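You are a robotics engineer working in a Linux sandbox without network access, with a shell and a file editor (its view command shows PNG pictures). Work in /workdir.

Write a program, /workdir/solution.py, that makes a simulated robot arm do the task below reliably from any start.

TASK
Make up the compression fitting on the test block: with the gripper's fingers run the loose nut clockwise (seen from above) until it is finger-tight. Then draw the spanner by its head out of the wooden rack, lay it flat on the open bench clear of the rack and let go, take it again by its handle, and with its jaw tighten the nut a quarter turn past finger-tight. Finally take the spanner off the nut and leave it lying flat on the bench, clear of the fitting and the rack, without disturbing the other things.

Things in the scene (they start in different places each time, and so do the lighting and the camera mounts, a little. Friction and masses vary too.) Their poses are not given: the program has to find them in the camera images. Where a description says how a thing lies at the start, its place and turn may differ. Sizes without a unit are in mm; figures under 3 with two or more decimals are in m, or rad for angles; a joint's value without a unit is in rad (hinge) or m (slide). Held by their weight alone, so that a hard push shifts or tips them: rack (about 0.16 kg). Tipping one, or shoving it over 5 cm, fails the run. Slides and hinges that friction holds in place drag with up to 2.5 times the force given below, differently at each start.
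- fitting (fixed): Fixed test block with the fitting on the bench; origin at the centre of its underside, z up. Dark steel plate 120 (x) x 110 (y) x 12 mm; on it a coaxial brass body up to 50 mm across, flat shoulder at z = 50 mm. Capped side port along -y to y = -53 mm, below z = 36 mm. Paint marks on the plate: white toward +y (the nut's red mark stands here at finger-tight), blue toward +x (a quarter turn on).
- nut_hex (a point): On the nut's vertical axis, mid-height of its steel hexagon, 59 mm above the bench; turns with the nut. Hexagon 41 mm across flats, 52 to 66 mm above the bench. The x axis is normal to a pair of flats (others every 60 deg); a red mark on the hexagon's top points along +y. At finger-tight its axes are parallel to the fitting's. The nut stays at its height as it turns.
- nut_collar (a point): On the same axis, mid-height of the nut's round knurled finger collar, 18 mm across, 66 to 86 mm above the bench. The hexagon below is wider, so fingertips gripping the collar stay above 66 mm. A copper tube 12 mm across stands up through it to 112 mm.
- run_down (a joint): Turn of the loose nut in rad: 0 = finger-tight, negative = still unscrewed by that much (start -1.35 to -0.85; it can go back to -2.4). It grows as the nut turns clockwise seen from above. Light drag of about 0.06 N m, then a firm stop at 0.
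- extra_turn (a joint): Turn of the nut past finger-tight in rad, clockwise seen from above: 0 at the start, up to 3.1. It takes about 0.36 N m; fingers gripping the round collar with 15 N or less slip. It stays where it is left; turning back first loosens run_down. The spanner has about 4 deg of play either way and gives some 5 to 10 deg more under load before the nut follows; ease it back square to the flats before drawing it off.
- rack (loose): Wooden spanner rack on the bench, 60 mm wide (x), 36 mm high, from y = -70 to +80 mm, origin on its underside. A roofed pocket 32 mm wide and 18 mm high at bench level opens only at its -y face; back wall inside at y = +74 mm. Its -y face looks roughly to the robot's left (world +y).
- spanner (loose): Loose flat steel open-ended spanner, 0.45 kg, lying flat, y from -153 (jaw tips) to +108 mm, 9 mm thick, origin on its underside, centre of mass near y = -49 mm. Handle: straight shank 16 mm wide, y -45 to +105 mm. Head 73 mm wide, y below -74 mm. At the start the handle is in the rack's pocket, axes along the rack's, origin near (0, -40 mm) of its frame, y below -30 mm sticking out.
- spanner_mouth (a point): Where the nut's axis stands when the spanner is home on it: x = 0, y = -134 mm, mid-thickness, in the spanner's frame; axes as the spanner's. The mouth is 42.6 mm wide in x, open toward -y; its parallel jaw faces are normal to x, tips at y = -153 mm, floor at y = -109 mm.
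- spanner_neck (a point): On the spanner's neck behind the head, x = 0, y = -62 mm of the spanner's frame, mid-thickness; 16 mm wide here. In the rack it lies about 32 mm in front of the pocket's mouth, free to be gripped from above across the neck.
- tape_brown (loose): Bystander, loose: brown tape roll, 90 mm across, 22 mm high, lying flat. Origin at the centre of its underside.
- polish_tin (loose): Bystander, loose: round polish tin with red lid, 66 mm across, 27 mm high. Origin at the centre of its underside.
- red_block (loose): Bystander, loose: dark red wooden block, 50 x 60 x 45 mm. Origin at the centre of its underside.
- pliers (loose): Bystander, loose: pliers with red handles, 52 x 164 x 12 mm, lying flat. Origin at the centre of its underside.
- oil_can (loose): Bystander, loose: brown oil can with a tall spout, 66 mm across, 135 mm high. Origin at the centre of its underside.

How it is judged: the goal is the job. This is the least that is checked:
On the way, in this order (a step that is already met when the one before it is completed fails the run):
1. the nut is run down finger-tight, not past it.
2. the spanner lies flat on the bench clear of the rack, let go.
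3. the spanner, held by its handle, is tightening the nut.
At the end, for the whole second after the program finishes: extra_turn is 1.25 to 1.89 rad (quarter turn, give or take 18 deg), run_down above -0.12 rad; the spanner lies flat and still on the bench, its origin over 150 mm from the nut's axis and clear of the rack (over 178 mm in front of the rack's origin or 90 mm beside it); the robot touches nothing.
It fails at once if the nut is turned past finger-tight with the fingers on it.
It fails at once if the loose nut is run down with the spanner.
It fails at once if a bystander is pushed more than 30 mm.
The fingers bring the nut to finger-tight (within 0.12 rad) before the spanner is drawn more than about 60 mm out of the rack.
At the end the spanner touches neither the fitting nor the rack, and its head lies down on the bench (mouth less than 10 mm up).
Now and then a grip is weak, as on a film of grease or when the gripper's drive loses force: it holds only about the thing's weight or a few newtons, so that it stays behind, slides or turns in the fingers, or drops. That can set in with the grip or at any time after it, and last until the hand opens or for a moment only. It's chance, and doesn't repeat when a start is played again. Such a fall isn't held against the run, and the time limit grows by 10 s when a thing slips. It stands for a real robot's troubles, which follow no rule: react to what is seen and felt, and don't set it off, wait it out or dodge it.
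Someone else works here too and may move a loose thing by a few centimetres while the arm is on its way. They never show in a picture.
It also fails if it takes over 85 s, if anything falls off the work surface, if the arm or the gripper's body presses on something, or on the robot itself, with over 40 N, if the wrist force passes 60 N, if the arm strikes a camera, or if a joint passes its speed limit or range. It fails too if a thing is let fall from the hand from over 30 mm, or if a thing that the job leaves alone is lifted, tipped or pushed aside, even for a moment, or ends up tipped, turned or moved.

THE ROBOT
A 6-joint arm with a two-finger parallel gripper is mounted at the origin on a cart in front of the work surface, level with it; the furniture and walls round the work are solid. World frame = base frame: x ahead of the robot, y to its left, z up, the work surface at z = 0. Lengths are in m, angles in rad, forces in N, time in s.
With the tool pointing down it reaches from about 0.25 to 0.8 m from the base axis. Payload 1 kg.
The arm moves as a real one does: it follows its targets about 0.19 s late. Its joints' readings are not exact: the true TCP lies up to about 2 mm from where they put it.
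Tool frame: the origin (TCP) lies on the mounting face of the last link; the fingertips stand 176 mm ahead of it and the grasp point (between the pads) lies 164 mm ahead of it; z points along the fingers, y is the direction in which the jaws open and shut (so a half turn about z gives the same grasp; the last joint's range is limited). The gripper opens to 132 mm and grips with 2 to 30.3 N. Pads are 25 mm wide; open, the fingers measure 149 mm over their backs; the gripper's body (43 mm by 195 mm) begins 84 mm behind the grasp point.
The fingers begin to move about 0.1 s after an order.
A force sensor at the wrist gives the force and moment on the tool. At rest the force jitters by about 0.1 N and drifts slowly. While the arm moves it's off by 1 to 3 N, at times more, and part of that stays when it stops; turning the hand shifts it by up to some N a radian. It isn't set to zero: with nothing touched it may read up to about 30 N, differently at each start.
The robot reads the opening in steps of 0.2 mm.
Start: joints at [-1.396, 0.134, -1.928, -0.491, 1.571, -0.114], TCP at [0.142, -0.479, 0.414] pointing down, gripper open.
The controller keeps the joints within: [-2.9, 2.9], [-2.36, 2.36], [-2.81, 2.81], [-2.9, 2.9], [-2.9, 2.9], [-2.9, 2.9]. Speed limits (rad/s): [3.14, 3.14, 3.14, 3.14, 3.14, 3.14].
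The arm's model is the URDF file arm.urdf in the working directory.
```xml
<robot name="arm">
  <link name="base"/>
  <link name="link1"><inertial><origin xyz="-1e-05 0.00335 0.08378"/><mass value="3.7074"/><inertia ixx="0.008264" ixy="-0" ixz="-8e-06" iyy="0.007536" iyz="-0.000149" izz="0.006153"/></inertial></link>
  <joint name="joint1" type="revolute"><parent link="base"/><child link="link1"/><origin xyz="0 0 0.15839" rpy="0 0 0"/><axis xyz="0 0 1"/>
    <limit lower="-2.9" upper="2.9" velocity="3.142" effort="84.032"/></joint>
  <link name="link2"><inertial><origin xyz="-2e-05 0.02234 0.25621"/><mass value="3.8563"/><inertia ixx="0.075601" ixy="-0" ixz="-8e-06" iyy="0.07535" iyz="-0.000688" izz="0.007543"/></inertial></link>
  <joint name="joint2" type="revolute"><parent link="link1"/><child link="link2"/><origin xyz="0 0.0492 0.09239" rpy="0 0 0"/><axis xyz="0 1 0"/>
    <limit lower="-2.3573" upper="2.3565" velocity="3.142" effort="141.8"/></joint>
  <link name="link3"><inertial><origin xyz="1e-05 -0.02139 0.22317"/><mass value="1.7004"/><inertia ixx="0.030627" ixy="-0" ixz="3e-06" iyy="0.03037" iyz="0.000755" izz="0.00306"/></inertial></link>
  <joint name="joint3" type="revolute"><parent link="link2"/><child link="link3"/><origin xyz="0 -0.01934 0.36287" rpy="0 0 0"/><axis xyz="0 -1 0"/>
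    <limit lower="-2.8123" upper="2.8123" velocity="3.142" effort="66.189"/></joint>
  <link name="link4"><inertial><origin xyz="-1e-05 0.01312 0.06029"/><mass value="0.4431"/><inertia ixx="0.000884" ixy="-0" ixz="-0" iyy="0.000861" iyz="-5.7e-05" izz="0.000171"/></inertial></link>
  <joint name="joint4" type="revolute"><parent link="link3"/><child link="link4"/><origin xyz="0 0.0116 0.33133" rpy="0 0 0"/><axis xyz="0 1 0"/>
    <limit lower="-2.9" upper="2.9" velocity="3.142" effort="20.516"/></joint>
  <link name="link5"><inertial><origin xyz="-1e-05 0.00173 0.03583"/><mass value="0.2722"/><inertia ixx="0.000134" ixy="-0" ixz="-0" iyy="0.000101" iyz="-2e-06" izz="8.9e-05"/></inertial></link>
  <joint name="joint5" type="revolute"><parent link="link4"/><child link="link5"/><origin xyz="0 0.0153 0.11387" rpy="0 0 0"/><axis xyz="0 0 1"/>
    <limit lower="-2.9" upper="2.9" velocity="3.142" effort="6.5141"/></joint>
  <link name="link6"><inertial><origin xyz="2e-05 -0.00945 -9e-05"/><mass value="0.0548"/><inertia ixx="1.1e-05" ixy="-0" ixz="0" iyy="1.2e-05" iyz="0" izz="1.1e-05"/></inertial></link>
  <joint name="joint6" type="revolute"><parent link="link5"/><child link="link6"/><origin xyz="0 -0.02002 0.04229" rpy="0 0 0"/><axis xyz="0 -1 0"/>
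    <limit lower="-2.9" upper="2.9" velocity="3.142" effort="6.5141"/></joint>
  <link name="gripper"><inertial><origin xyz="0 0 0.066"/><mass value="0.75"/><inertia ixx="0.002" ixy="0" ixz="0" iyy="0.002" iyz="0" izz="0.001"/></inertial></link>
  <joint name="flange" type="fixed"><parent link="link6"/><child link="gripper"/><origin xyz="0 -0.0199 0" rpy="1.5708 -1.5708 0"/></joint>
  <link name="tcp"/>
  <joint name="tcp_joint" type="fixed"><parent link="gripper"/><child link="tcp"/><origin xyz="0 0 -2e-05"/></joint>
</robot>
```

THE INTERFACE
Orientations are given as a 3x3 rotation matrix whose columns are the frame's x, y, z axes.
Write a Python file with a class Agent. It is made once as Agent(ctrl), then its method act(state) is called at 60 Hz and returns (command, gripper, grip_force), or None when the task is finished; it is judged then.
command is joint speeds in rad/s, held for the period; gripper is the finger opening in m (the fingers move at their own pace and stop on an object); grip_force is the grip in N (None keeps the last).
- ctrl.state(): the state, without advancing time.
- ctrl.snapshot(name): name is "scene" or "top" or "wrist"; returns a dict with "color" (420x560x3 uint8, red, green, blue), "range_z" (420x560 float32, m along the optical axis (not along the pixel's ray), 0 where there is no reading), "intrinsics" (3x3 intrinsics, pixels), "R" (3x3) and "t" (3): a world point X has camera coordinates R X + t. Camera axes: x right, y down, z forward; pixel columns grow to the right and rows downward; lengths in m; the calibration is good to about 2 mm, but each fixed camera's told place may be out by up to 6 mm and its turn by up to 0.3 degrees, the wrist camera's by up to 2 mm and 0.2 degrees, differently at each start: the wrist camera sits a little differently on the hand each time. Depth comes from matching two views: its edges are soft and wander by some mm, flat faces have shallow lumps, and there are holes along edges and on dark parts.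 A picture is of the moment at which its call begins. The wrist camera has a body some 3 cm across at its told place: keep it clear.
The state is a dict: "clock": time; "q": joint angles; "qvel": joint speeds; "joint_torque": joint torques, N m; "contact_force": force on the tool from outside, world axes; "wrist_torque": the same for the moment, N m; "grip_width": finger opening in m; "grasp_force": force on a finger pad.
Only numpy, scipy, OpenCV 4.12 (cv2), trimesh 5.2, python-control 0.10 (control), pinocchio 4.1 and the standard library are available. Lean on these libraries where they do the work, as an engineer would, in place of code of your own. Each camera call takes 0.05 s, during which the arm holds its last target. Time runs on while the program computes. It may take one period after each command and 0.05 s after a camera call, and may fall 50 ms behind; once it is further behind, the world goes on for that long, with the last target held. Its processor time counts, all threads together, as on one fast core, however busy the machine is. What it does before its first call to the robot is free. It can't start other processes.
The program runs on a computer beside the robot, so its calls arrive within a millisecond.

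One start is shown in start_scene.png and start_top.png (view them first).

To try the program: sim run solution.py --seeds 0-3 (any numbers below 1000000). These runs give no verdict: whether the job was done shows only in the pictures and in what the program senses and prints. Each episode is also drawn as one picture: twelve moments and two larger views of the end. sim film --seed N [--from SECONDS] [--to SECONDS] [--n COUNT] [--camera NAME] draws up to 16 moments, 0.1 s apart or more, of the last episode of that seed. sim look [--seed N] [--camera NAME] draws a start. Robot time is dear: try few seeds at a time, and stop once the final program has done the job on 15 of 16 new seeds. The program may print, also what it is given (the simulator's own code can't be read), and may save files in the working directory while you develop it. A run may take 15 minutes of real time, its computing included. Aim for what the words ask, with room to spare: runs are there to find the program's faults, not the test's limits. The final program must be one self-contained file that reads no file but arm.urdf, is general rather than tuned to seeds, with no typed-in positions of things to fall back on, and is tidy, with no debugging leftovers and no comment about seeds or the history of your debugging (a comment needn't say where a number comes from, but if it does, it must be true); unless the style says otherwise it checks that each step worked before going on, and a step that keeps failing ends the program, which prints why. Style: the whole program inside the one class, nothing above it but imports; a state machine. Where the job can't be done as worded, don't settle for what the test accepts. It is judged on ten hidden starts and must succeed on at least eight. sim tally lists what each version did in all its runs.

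```bash
cd /workdir; ls -la; sim --help; nproc; python3 --version
```

View /workdir/start_scene.png

View /workdir/start_top.png

```text
total 712
drwxr-xr-x  3 agent agent   4096 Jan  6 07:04 .
drwxr-xr-x 23 root  root    4096 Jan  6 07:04 ..
-rw-r--r--  1 agent agent   3038 Jan  1  1970 arm.urdf
drwxr-xr-x  2 agent agent   4096 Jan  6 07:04 pics
-rw-r--r--  1 agent agent 316718 Jan  1  1970 start_scene.png
-rw-r--r--  1 agent agent 392494 Jan  1  1970 start_top.png
usage: sim [-h] {run,look,film,tally} ...

positional arguments:
  {run,look,film,tally}

options:
  -h, --help            show this help message and exit
4
Python 3.13.15
```

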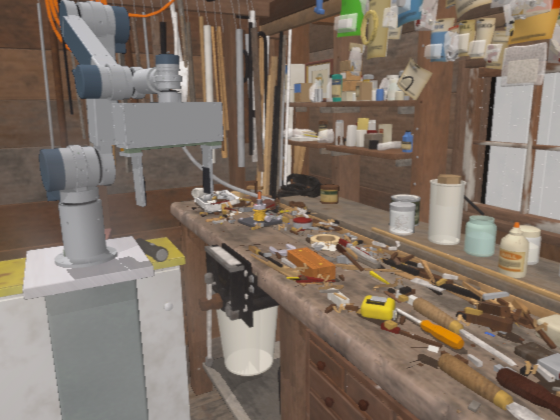

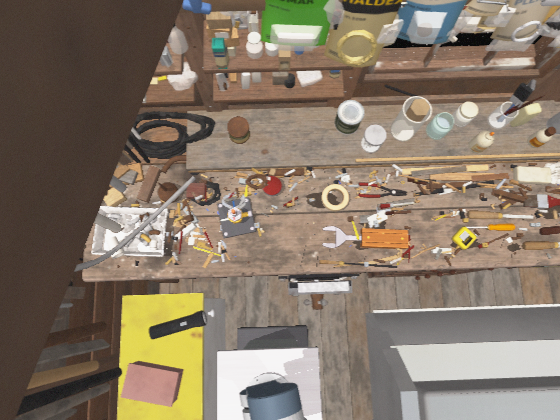

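```bash
cd /workdir; for c in run look film tally; do sim $c --help; done; ls pics; cat arm.urdf | head -5; sim tally
```

```text
usage: sim run [-h] [--seeds SEEDS] [--film] program

positional arguments:
  program

options:
  -h, --help     show this help message and exit
  --seeds SEEDS
  --film
usage: sim look [-h] [--seed SEED] [--camera CAMERA]

options:
  -h, --help       show this help message and exit
  --seed SEED
  --camera CAMERA
usage: sim film [-h] [--seed SEED] [--from START] [--to STOP] [--n N]
                [--camera CAMERA]

options:
  -h, --help       show this help message and exit
  --seed SEED
  --from START
  --to STOP
  --n N
  --camera CAMERA
usage: sim tally [-h] [program]

positional arguments:
  program

options:
  -h, --help  show this help message and exit
<robot name="arm">
  <link name="base"/>
  <link name="link1"><inertial><origin xyz="-1e-05 0.00335 0.08378"/><mass value="3.7074"/><inertia ixx="0.008264" ixy="-0" ixz="-8e-06" iyy="0.007536" iyz="-0.000149" izz="0.006153"/></inertial></link>
  <joint name="joint1" type="revolute"><parent link="base"/><child link="link1"/><origin xyz="0 0 0.15839" rpy="0 0 0"/><axis xyz="0 0 1"/>
    <limit lower="-2.9" upper="2.9" velocity="3.142" effort="84.032"/></joint>
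no runs yet
```

```bash
cd /workdir; mkdir -p d; cat > cap.py <<'E'
import numpy as np, pickle, time, os
class Agent:
    def __init__(s, ctrl):
        s.c=ctrl
    def act(s, st):
        d={n:s.c.snapshot(n) for n in ("scene","top","wrist")}
        d['st']=st
        n=len(os.listdir('/workdir/d'))
        pickle.dump(d,open(f'/workdir/d/s{n}.pkl','wb'))
        print(st)
        for k in ("scene","top","wrist"): print(k,d[k]['intrinsics'],d[k]['R'],-d[k]['R'].T@d[k]['t'])
        return None
E
sim run cap.py --seeds 0-3; ls d pics; sim look --seed 5 --camera top
```

```text
seed 0: ran (1.45 s)
  peaks (forces smoothed over 0.04 s; joint_speed as a share of its limit): {'wrist_N': 0.01, 'joint_speed': 0.0}
  printed:
    {'clock': 0.0, 'q': array([-1.39580363,  0.13448   , -1.92931719, -0.49062287,  1.57079916,
           -0.11380956]), 'qvel': array([ 0.00206193, -0.00112316, -0.00363495, -0.00144364, -0.00344905,
            0.00013846]), 'joint_torque': array([ 7.70654507e-03, -1.23189212e+01,  9.55494632e+00, -1.94480536e+00,
           -3.59177206e-04,  4.41201384e-03]), 'contact_force': array([  5.31134391,  10.30673828, -17.27005894]), 'wrist_torque': array([ 0.34864639, -0.01411426,  0.09984986]), 'grasp_force': 0.0, 'grip_width': 0.131824}
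    scene [[442.73394308   0.         279.06602431]
     [  0.         442.73394308 204.50363922]
     [  0.           0.           1.        ]] [[ 0.89063382 -0.45365422 -0.03113284]
     [-0.12318574 -0.17480439 -0.97686678]
     [ 0.43771758  0.87386571 -0.21157043]] [-0.04591649 -1.30677193  0.37154017]
    top [[411.63163044   0.         281.85064307]
     [  0.         411.63163044 212.54262923]
     [  0.           0.           1.        ]] [[-0.12761114 -0.99182366  0.0011092 ]
     [-0.97146159  0.12476569 -0.20173225]
     [ 0.19994443 -0.02682082 -0.97944008]] [ 0.32297598 -0.0268113   1.36212803]
    wrist [[447.79088971   0.         286.04655019]
     [  0.         447.79088971 205.85008754]
     [  0.           0.           1.        ]] [[-0.95818595 -0.28614374 -0.001199  ]
     [-0.27344946  0.91442726  0.29840942]
     [-0.08429159  0.28625958 -0.95443721]] [ 0.15345026 -0.56203821  0.39190721]
seed 1: ran (1.45 s)
  peaks (forces smoothed over 0.04 s; joint_speed as a share of its limit): {'wrist_N': 0.01, 'joint_speed': 0.0}
  printed:
    {'clock': 0.0, 'q': array([-1.39579908,  0.13448417, -1.92932353, -0.49062739,  1.57080044,
           -0.11379753]), 'qvel': array([-5.58621574e-04,  7.24141554e-04, -3.07603489e-03, -2.41843267e-05,
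            3.84311853e-03,  3.44499360e-03]), 'joint_torque': array([ 1.01202771e-02, -1.23335170e+01,  9.56045530e+00, -1.94315237e+00,
            1.19406643e-02,  1.03249973e-02]), 'contact_force': array([ 1.56201157, -9.75560265, -4.45142656]), 'wrist_torque': array([ 0.03335145, -0.00225335,  0.03140634]), 'grasp_force': 0.0, 'grip_width': 0.131824}
    scene [[442.73394308   0.         279.06602431]
     [  0.         442.73394308 204.50363922]
     [  0.           0.           1.        ]] [[ 0.88977733 -0.45638857 -0.00240394]
     [-0.1009058  -0.19158407 -0.97627535]
     [ 0.44510035  0.86891025 -0.21651942]] [-0.02974539 -1.28838709  0.37420931]
    top [[411.63163044   0.         281.85064307]
     [  0.         411.63163044 212.54262923]
     [  0.           0.           1.        ]] [[-0.01899196 -0.99940607  0.02875418]
     [-0.98421901  0.01362727 -0.17642915]
     [ 0.17593253 -0.03165115 -0.98389326]] [ 0.32275221 -0.0375019   1.35764428]
    wrist [[447.79088971   0.         286.04655019]
     [  0.         447.79088971 205.85008754]
     [  0.           0.           1.        ]] [[-0.95818595 -0.28614374 -0.001199  ]
     [-0.27344946  0.91442726  0.29840942]
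     [-0.08429159  0.28625958 -0.95443721]] [ 0.1534525  -0.5620378   0.39190749]
seed 2: ran (1.45 s)
  peaks (forces smoothed over 0.04 s; joint_speed as a share of its limit): {'wrist_N': 0.01, 'joint_speed': 0.0}
  printed:
    {'clock': 0.0, 'q': array([-1.39579296,  0.13448433, -1.92932061, -0.49062329,  1.57079549,
           -0.11379388]), 'qvel': array([-0.00103119, -0.00164185,  0.0025698 ,  0.0015008 ,  0.00200692,
           -0.002648  ]), 'joint_torque': array([ 7.74653106e-03, -1.23433285e+01,  9.55451134e+00, -1.94502726e+00,
            6.50804783e-04, -8.05809219e-03]), 'contact_force': array([ -0.3962363 ,  -3.77513609, -14.80203919]), 'wrist_torque': array([ 0.07147612, -0.22506651,  0.05693972]), 'grasp_force': 0.0, 'grip_width': 0.131824}
    scene [[442.73394308   0.         279.06602431]
     [  0.         442.73394308 204.50363922]
     [  0.           0.           1.        ]] [[ 0.89218215 -0.45164527  0.00525064]
     [-0.09492652 -0.19885813 -0.97542011]
     [ 0.44158801  0.86975399 -0.22029079]] [-0.05058145 -1.3070719   0.38013233]
    top [[411.63163044   0.         281.85064307]
     [  0.         411.63163044 212.54262923]
     [  0.           0.           1.        ]] [[-0.02896449 -0.99944532  0.01643532]
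     [-0.98034768  0.02519347 -0.19566223]
     [ 0.19513963 -0.02177959 -0.98053362]] [ 0.30902413 -0.04502646  1.38651325]
    wrist [[447.79088971   0.         286.04655019]
     [  0.         447.79088971 205.85008754]
     [  0.           0.           1.        ]] [[-0.95818595 -0.28614374 -0.001199  ]
     [-0.27344946  0.91442726  0.29840942]
     [-0.08429159  0.28625958 -0.95443721]] [ 0.15345607 -0.5620354   0.39190719]
seed 3: ran (1.45 s)
  peaks (forces smoothed over 0.04 s; joint_speed as a share of its limit): {'wrist_N': 0.01, 'joint_speed': 0.0}
  printed:
    {'clock': 0.0, 'q': array([-1.39579737,  0.13448351, -1.92932515, -0.49062381,  1.57080657,
           -0.11379993]), 'qvel': array([-0.00165527,  0.00194953,  0.00057469,  0.00225515, -0.00103789,
           -0.00175808]), 'joint_torque': array([-1.56949253e-03, -1.23598127e+01,  9.55200375e+00, -1.93253971e+00,
            5.90326179e-03, -1.63647915e-03]), 'contact_force': array([ 4.8435217 , -0.05621459,  0.3805638 ]), 'wrist_torque': array([-0.01165165, -0.06108682,  0.0455534 ]), 'grasp_force': 0.0, 'grip_width': 0.131824}
    scene [[442.73394308   0.         279.06602431]
     [  0.         442.73394308 204.50363922]
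     [  0.           0.           1.        ]] [[ 0.89908458 -0.4370044   0.02596294]
     [-0.07205136 -0.20621353 -0.9758507 ]
     [ 0.43180495  0.87550165 -0.21689017]] [-0.04102847 -1.29539576  0.38439634]
    top [[411.63163044   0.         281.85064307]
     [  0.         411.63163044 212.54262923]
     [  0.           0.           1.        ]] [[-0.01225427 -0.99972157  0.02016462]
     [-0.98304348  0.00835501 -0.1831822 ]
     [ 0.18296272 -0.02206746 -0.98287215]] [ 0.32427445 -0.04545258  1.38143016]
    wrist [[447.79088971   0.         286.04655019]
     [  0.         447.79088971 205.85008754]
     [  0.           0.           1.        ]] [[-0.95818595 -0.28614374 -0.001199  ]
     [-0.27344946  0.91442726  0.29840942]
     [-0.08429159  0.28625958 -0.95443721]] [ 0.15345217 -0.56203791  0.39190747]
4 run
d:
s0.pkl
s1.pkl
s2.pkl
s3.pkl

pics:
picture: /workdir/pics/look_1.png
```

```bash
cd /workdir; cat > ortho.py <<'E'
import numpy as np, pickle, cv2, sys
def cloud(s):
    z=s['range_z'];K=s['intrinsics'];v,u=np.mgrid[:420,:560]
    P=np.stack([(u-K[0,2])/K[0,0]*z,(v-K[1,2])/K[1,1]*z,z],-1)
    return (P-s['t'])@s['R']
def ortho(s,x0=.25,x1=.85,y0=-.55,y1=.45,res=.001,z=0.01):
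    X,Y=np.meshgrid(np.arange(x1,x0,-res),np.arange(y1,y0,-res),indexing='ij')
    P=np.stack([X,Y,X*0+z],-1)@s['R'].T+s['t'];p=P@s['intrinsics'].T
    u=(p[...,0]/p[...,2]).astype('f4');v=(p[...,1]/p[...,2]).astype('f4')
    c=cv2.remap(s['color'],u,v,cv2.INTER_CUBIC)[...,::-1]
    H=cloud(s)[...,2].astype('f4');H[s['range_z']==0]=-1
    h=cv2.remap(H,u,v,cv2.INTER_NEAREST)
    hc=cv2.applyColorMap(np.clip((h+.01)/.08*255,0,255).astype('u1'),cv2.COLORMAP_TURBO);hc[h==-1]=0
    return c,hc
if __name__=='__main__':
  rows=[]
  for i in range(4):
    d=pickle.load(open(f'd/s{i}.pkl','rb'))
    rows.append(np.hstack(ortho(d['top'],x0=.3,x1=.8)))
  cv2.imwrite('o.png',np.vstack(rows))
E
python3 ortho.py
```

View /workdir/o.png

View /workdir/pics/look_1.png

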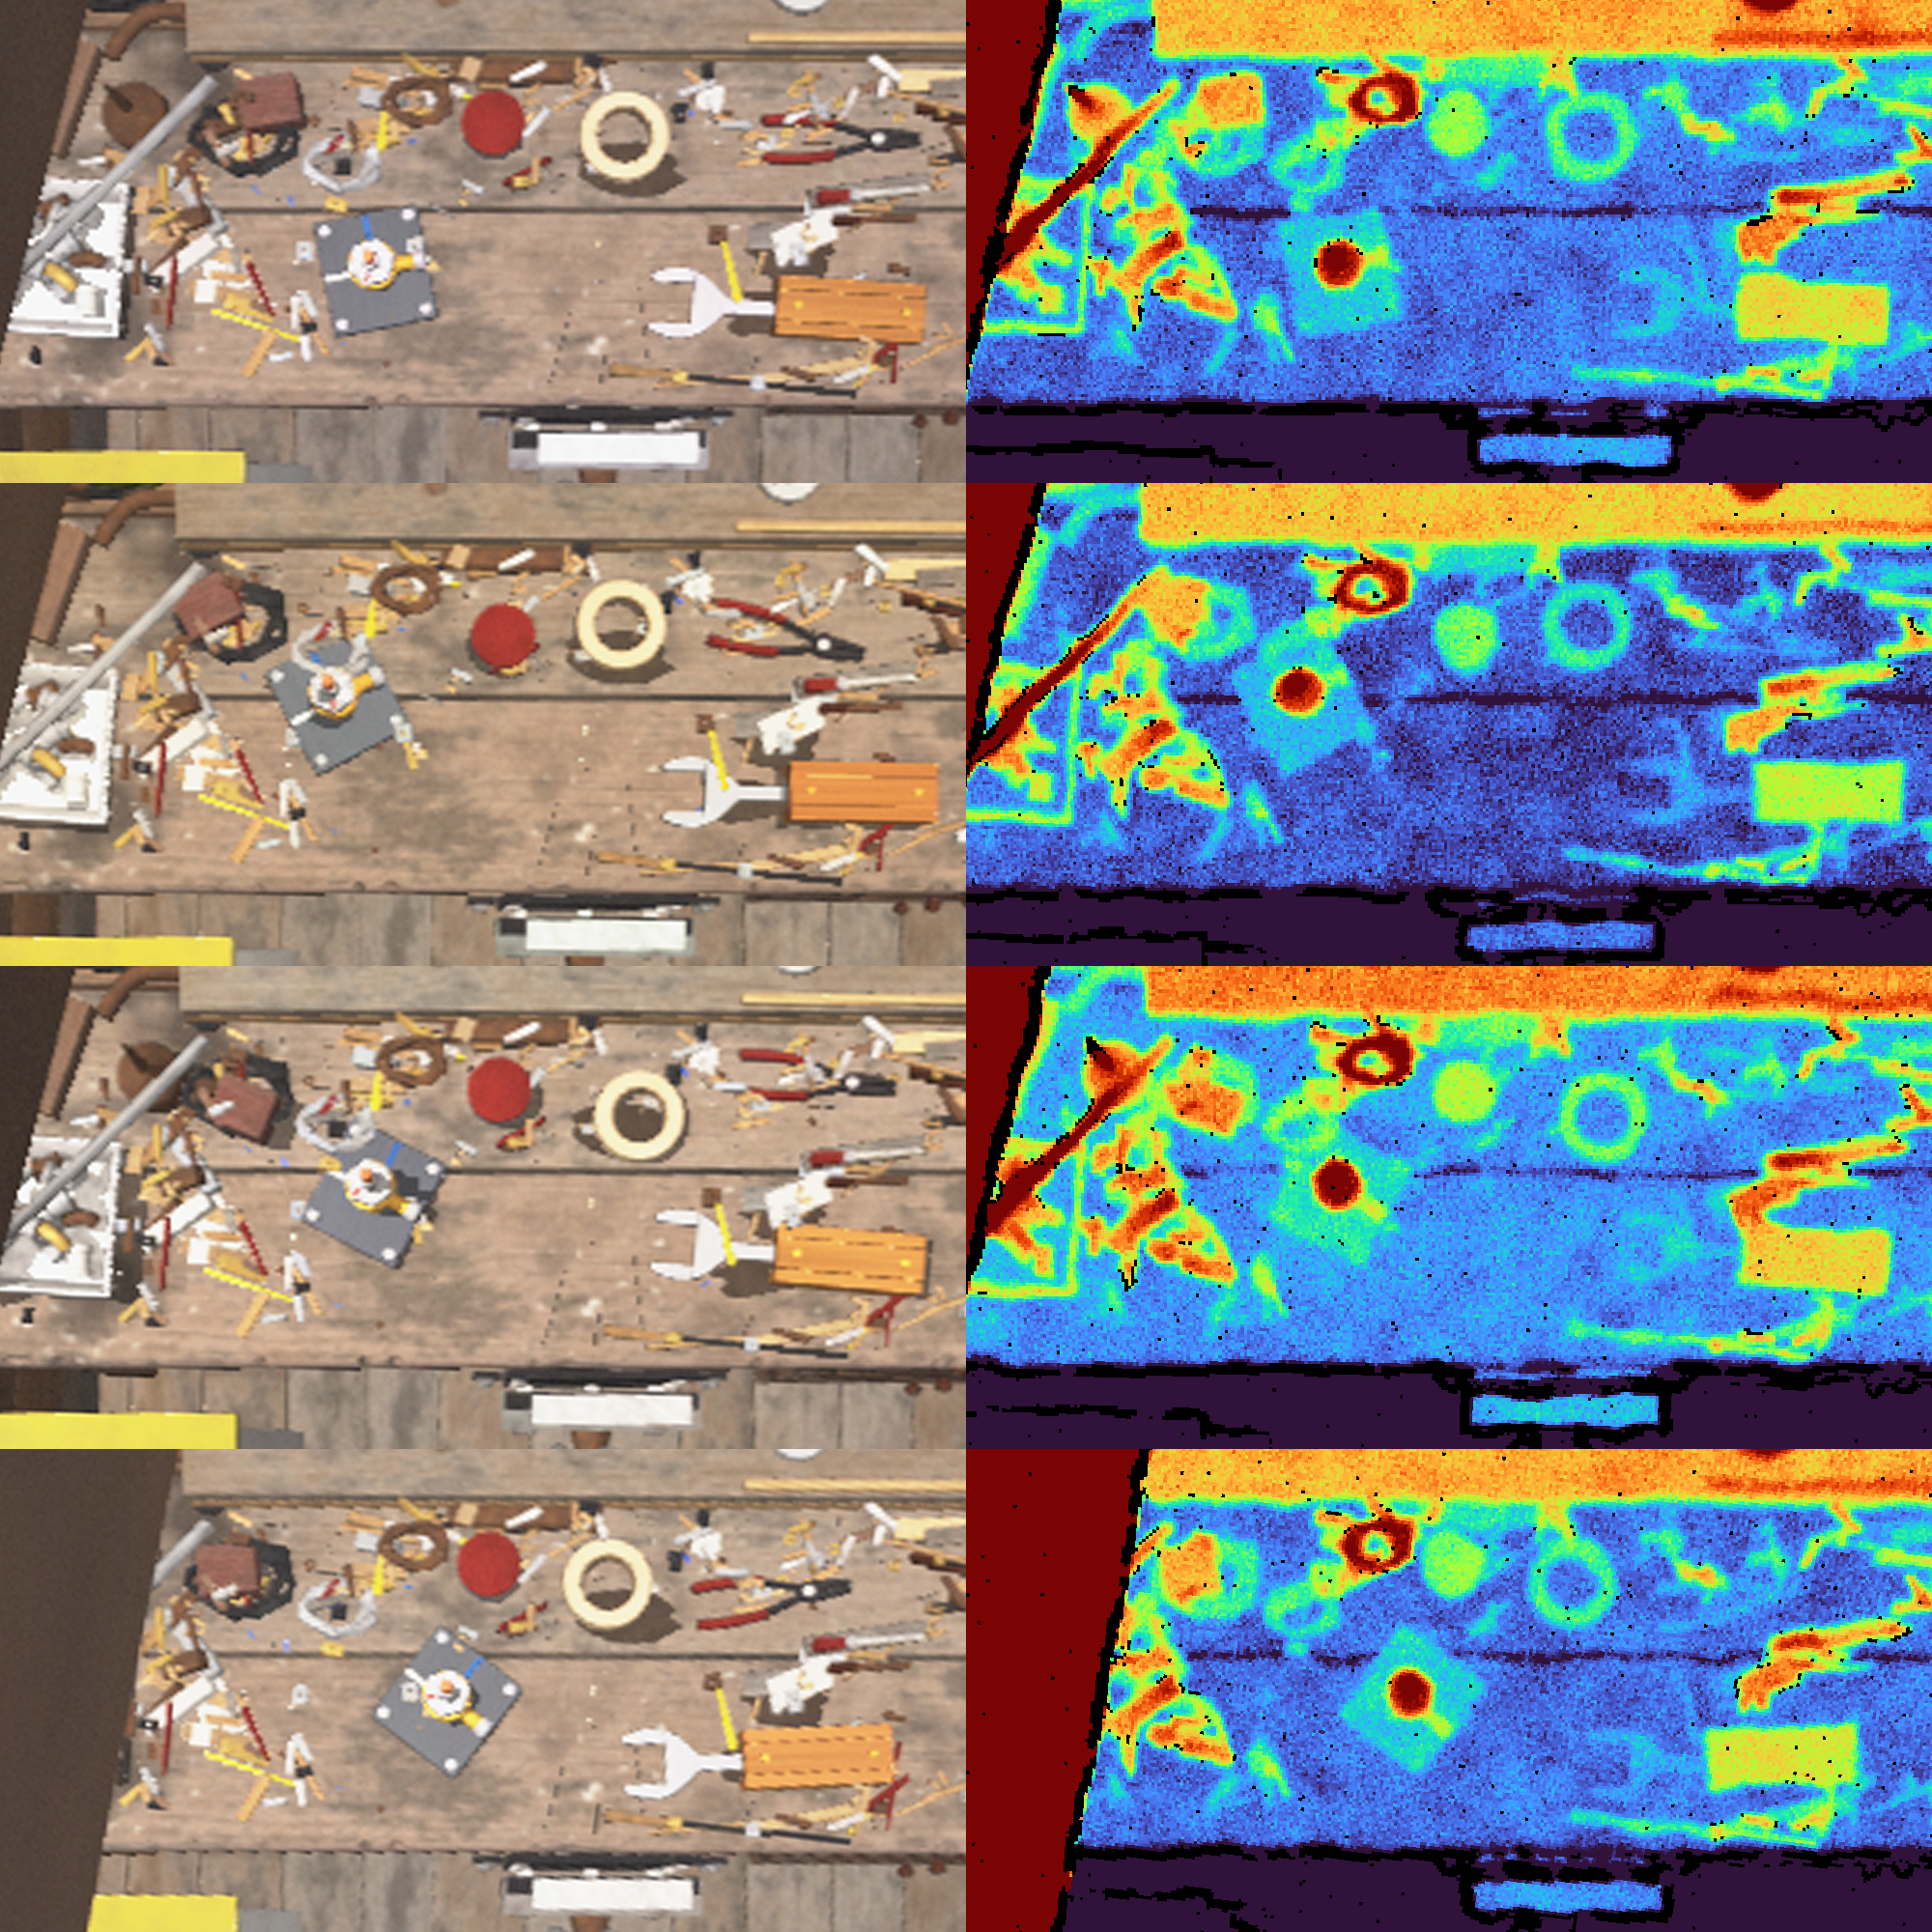

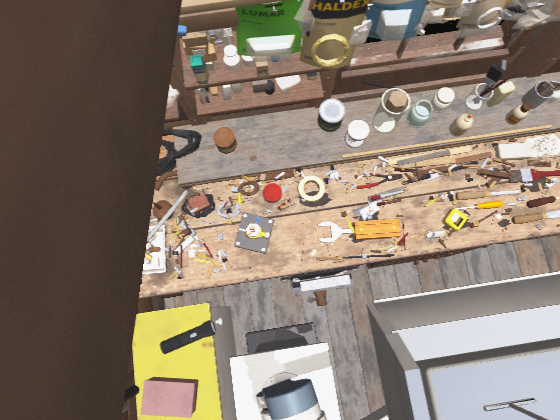

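```bash
cd /workdir; cat > k.py <<'E'
import pinocchio as pin, numpy as np, pickle
np.set_printoptions(precision=4,suppress=True)
m=pin.buildModelFromUrdf('arm.urdf');D=m.createData();f=m.getFrameId('tcp')
d=pickle.load(open('d/s0.pkl','rb'));q=d['st']['q']
pin.framesForwardKinematics(m,D,q);T=D.oMf[f];print(T)
w=d['wrist'];c=-w['R'].T@w['t'];print(T.rotation.T@(c-T.translation),T.rotation.T@w['R'].T)
def ik(p,yaw,q):
    c,s=np.cos(yaw),np.sin(yaw)
    R=np.array([[c,s,0],[s,-c,0],[0,0,-1]]);q=q.copy()
    for i in range(200):
        pin.framesForwardKinematics(m,D,q);T=D.oMf[f]
        e=np.r_[p-T.translation,pin.log3(R@T.rotation.T)]
        J=pin.computeFrameJacobian(m,D,q,f,pin.LOCAL_WORLD_ALIGNED)
        dq=np.linalg.solve(J,e);q+=dq*min(1,.2/np.abs(dq).max())
    return q
for p in ([.48,-.33,.18],[.55,.05,.25],[.43,.1,.24],[.65,.05,.4]):
  for y in (-90,0,90,180): print(p,y,ik(np.array(p),np.radians(y),q))
import cv2
cv2.imwrite('o.png',w['color'][...,::-1])
from ortho import cloud
P=cloud(d['scene']).reshape(-1,3);P=P[d['scene']['range_z'].ravel()>0]
import itertools
k=(P[:,2]>.1)&(P[:,2]<1)&(abs(P[:,1])<.7)&(P[:,0]>.35)&(P[:,0]<1)
print(np.histogram2d(P[k,0],P[k,2],[np.arange(.35,1.01,.05),np.arange(.1,1.01,.1)])[0].astype(int))
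E
python3 k.py
```

View /workdir/o.png

```text
  R =
    0.284797    -0.958588 -0.000402255
   -0.958585    -0.284797   0.00235487
 -0.00237191 -0.000285065    -0.999997
  p =  0.142353 -0.479123  0.413288

[0.0827 0.013  0.0212] [[ 0.0014 -0.9551 -0.2961]
 [ 1.      0.0016 -0.0005]
 [ 0.0009 -0.2961  0.9551]]
[0.48, -0.33, 0.18] -90 [-0.6999  0.7886 -1.8277 -1.0455  1.5708  0.8709]
[0.48, -0.33, 0.18] 0 [-0.6999  0.7886 -1.8277 -1.0455  1.5708 -0.6999]
[0.48, -0.33, 0.18] 90 [-0.6999  0.7886 -1.8277 -1.0455  1.5708 -2.2707]
[0.48, -0.33, 0.18] 180 [-0.6999  0.7886 -1.8277 -1.0455  1.5708  2.4417]
[0.55, 0.05, 0.25] -90 [-0.0123  0.5706 -1.9336 -0.9334  1.5708  1.5585]
[0.55, 0.05, 0.25] 0 [-0.0123  0.5706 -1.9336 -0.9334  1.5708 -0.0123]
[0.55, 0.05, 0.25] 90 [-0.0123  0.5706 -1.9336 -0.9334  1.5708 -1.5831]
[0.55, 0.05, 0.25] 180 [-0.0123  0.5706 -1.9336 -0.9334  1.5708  3.1293]
[0.43, 0.1, 0.24] -90 [ 0.0996  0.4168 -2.306  -1.1519  1.5708  1.6704]
[0.43, 0.1, 0.24] 0 [ 0.0996  0.4168 -2.306  -1.1519  1.5708  0.0996]
[0.43, 0.1, 0.24] 90 [ 0.0996  0.4168 -2.306  -1.1519  1.5708 -1.4712]
[0.43, 0.1, 0.24] 180 [ 0.0996  0.4168 -2.306  -1.1519  1.5708  3.2412]
[0.65, 0.05, 0.4] -90 [-0.0104  0.5367 -1.4136 -0.3795  1.5708  1.5604]
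[0.65, 0.05, 0.4] 0 [-0.0104  0.5367 -1.4136 -0.3795  1.5708 -0.0104]
[0.65, 0.05, 0.4] 90 [-0.0104  0.5367 -1.4136 -0.3795  1.5708 -1.5812]
[0.65, 0.05, 0.4] 180 [-0.0104  0.5367 -1.4136 -0.3795  1.5708  3.1312]
[[ 274  126    1   68   24  143   49    0    0]
 [ 279  147    1  146  308  378  265    0    0]
 [ 187   61    1   82   95  103  114    0    0]
 [  65   89    0  204  414  455  303    0    0]
 [  98   67  139  215  210  237  179    0    0]
 [ 270  273  176  151  184  144  280    0    0]
 [ 290  318  379  420  448  439  380    1    0]
 [ 230  230  231  237  227  252  283   18    0]
 [ 601  220   73   11  468 1267  183   31    0]
 [1758  359  357  436 1240 2520 1479   43    0]
 [ 636  912  337 2671 2839  385   23    0    0]
 [ 987 2143 1229 2329 3341  547   21    0    0]
 [ 496  599 1165  715  624  576   71    0    0]]
```

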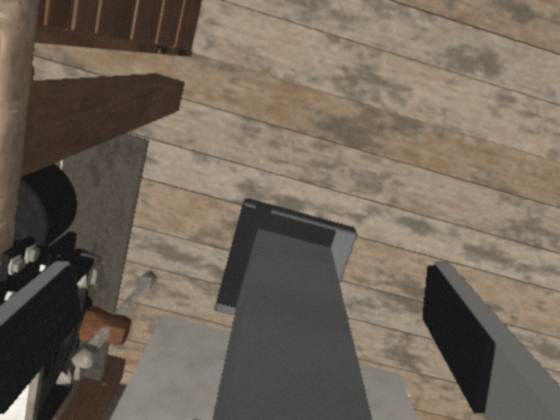

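```bash
cd /workdir; cat > top.py <<'E'
import numpy as np, cv2, pickle, sys, time
from ortho import cloud
def maps(s,res=.004):
    X,Y=np.meshgrid(np.arange(.25,.85,res),np.arange(-.7,.5,res),indexing='ij')
    def samp(img,z):
        P=np.stack([X,Y,X*0+z],-1)@s['R'].T+s['t'];p=P@s['intrinsics'].T
        return cv2.remap(img,(p[...,0]/p[...,2]).astype('f4'),(p[...,1]/p[...,2]).astype('f4'),cv2.INTER_LINEAR)
    H=np.clip(cloud(s)[...,2],-.05,.15).astype('f4');H[s['range_z']==0]=0;H=cv2.medianBlur(H,3)
    return X,Y,samp,H
def fitting(s):
    X,Y,samp,H=maps(s)
    g=np.arange(-14,15)*.004;r=np.hypot(*np.meshgrid(g,g))
    f=lambda a,k:cv2.filter2D(a.astype('f4'),-1,(k/k.sum()).astype('f4'))
    c=samp(s['color'],.012).astype('f4');h=samp(H,.06);h0=samp(H,.012)
    grey=((c.max(2)-c.min(2))<.2*c.max(2))&(h0>0)&(h0<.03)
    sc=f((h>.045)&(h<.125),r<.018)*f(grey,(r>.034)&(r<.054))
    i=np.unravel_index(sc.argmax(),sc.shape);return np.array([X[i],Y[i]]),sc.max()
def rack(s):
    X,Y,samp,H=maps(s)
    c=cv2.cvtColor(samp(s['color'],.036),cv2.COLOR_RGB2HSV);h=samp(H,.036)
    m=((c[...,0]>5)&(c[...,0]<22)&(c[...,1]>120)&(h>.02)&(h<.05)).astype('f4')
    sc=cv2.blur(m,(37,15));i=np.unravel_index(sc.argmax(),sc.shape);return np.array([X[i],Y[i]]),sc.max()
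if __name__=='__main__':
  for i in range(4):
    d=pickle.load(open(f'd/s{i}.pkl','rb'));print(fitting(d['top']),rack(d['top']))
E
python3 top.py
(echo "import numpy as np, cv2, pickle, os, pinocchio as pin"; sed -n '/^def cloud/,/^def ortho/p' ortho.py | head -n -1; sed -n '/^def maps/,/^if __name/p' top.py | head -n -1; cat <<'E'
class Agent:
    def __init__(s,ctrl):
        s.c=ctrl;s.m=pin.buildModelFromUrdf('arm.urdf');s.D=s.m.createData();s.f=s.m.getFrameId('tcp')
        s.g=s.run();s.q=None;s.w=.132;s.F=14;s.log=[];s.pics={}
    def fk(s,q):
        pin.framesForwardKinematics(s.m,s.D,q);T=s.D.oMf[s.f];R=T.rotation
        return np.r_[T.translation+.176*R[:,2],np.arctan2(R[1,0],R[0,0])]
    def ik(s,P):
        c,n=np.cos(P[3]),np.sin(P[3]);R=np.array([[c,n,0],[n,-c,0],[0,0,-1]]);q=s.q.copy()
        for i in range(3):
            J=pin.computeFrameJacobian(s.m,s.D,q,s.f,pin.LOCAL_WORLD_ALIGNED);pin.framesForwardKinematics(s.m,s.D,q);T=s.D.oMf[s.f]
            q+=np.linalg.solve(J,np.r_[P[:3]+[0,0,.176]-T.translation,pin.log3(R@T.rotation.T)])
        return q
    def move(s,P,T):
        A=s.P.copy();P=np.array(P);n=int(T*60)
        for i in range(1,n+1):
            u=i/n;s.P=A+(P-A)*(10*u**3-15*u**4+6*u**5);yield
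    def wait(s,T):
        for i in range(int(T*60)):yield
    def pic(s,n):
        s.pics[n]=dict(wrist=s.c.snapshot('wrist'),st=s.st,P=s.P.copy())
    def run(s):
        t=s.c.snapshot('top');s.pics['top']=t
        n,_=fitting(t);r,_=rack(t);h=np.pi/2
        yield from s.move([r[0]-.01,r[1]+.07,.17,h],2.4);yield from s.wait(.5);s.pic('sp_hi')
        yield from s.move([r[0]-.01,r[1]+.10,.07,h],.8);yield from s.wait(.5);s.pic('sp_lo')
        yield from s.move([r[0],r[1]+.15,.15,h],.7)
        yield from s.move([n[0],n[1]-.04,.14,h],1.3);yield from s.wait(.5);s.pic('n_hi')
        yield from s.move([n[0],n[1]-.055,.075,h],.8);yield from s.wait(.5);s.pic('n_lo')
        yield from s.move([n[0],n[1],.075,h],.8);yield from s.wait(.5);s.pic('n_at')
        s.w=.04
        yield from s.move([n[0],n[1],.075,0],1.2);yield from s.wait(.5);s.pic('n_at0')
        s.pics['log']=np.array(s.log)
        pickle.dump(s.pics,open(f"/workdir/d/e{len([f for f in os.listdir('/workdir/d') if f[0]=='e'])}.pkl",'wb'))
    def act(s,st):
        s.st=st
        if s.q is None:s.q=st['q'].copy();s.P=s.fk(s.q)
        try:next(s.g)
        except StopIteration:return None
        q=s.ik(s.P);v=(q-s.q)*60;s.q=q
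        s.log.append(np.r_[st['clock'],s.P,s.fk(st['q']),st['contact_force'],st['wrist_torque'],st['grip_width'],st['grasp_force']])
        return v,s.w,s.F
E
) > ex.py; sim run ex.py --seeds 1-3
```

```text
(array([0.522, 0.06 ]), np.float32(0.9261364)) (array([ 0.478, -0.42 ]), np.float32(0.95135134))
(array([0.578, 0.1  ]), np.float32(0.9573864)) (array([ 0.478, -0.436]), np.float32(0.96036035))
(array([0.57, 0.06]), np.float32(0.88920456)) (array([ 0.494, -0.42 ]), np.float32(0.96036035))
(array([ 0.538, -0.008]), np.float32(0.9261364)) (array([ 0.478, -0.388]), np.float32(0.94234234))
seed 1: ran (12.65 s)
  peaks (forces smoothed over 0.04 s; joint_speed as a share of its limit): {'wrist_N': 0.95, 'joint_speed': 0.72}
seed 2: ran (12.65 s)
  peaks (forces smoothed over 0.04 s; joint_speed as a share of its limit): {'wrist_N': 0.96, 'joint_speed': 0.72}
seed 3: ran (12.65 s)
  peaks (forces smoothed over 0.04 s; joint_speed as a share of its limit): {'wrist_N': 0.95, 'joint_speed': 0.72}
seed 1 drawn, picture: /workdir/pics/film_7_1.png
seed 2 drawn, picture: /workdir/pics/film_7_2.png
seed 3 drawn, picture: /workdir/pics/film_7_3.png
3 run
```

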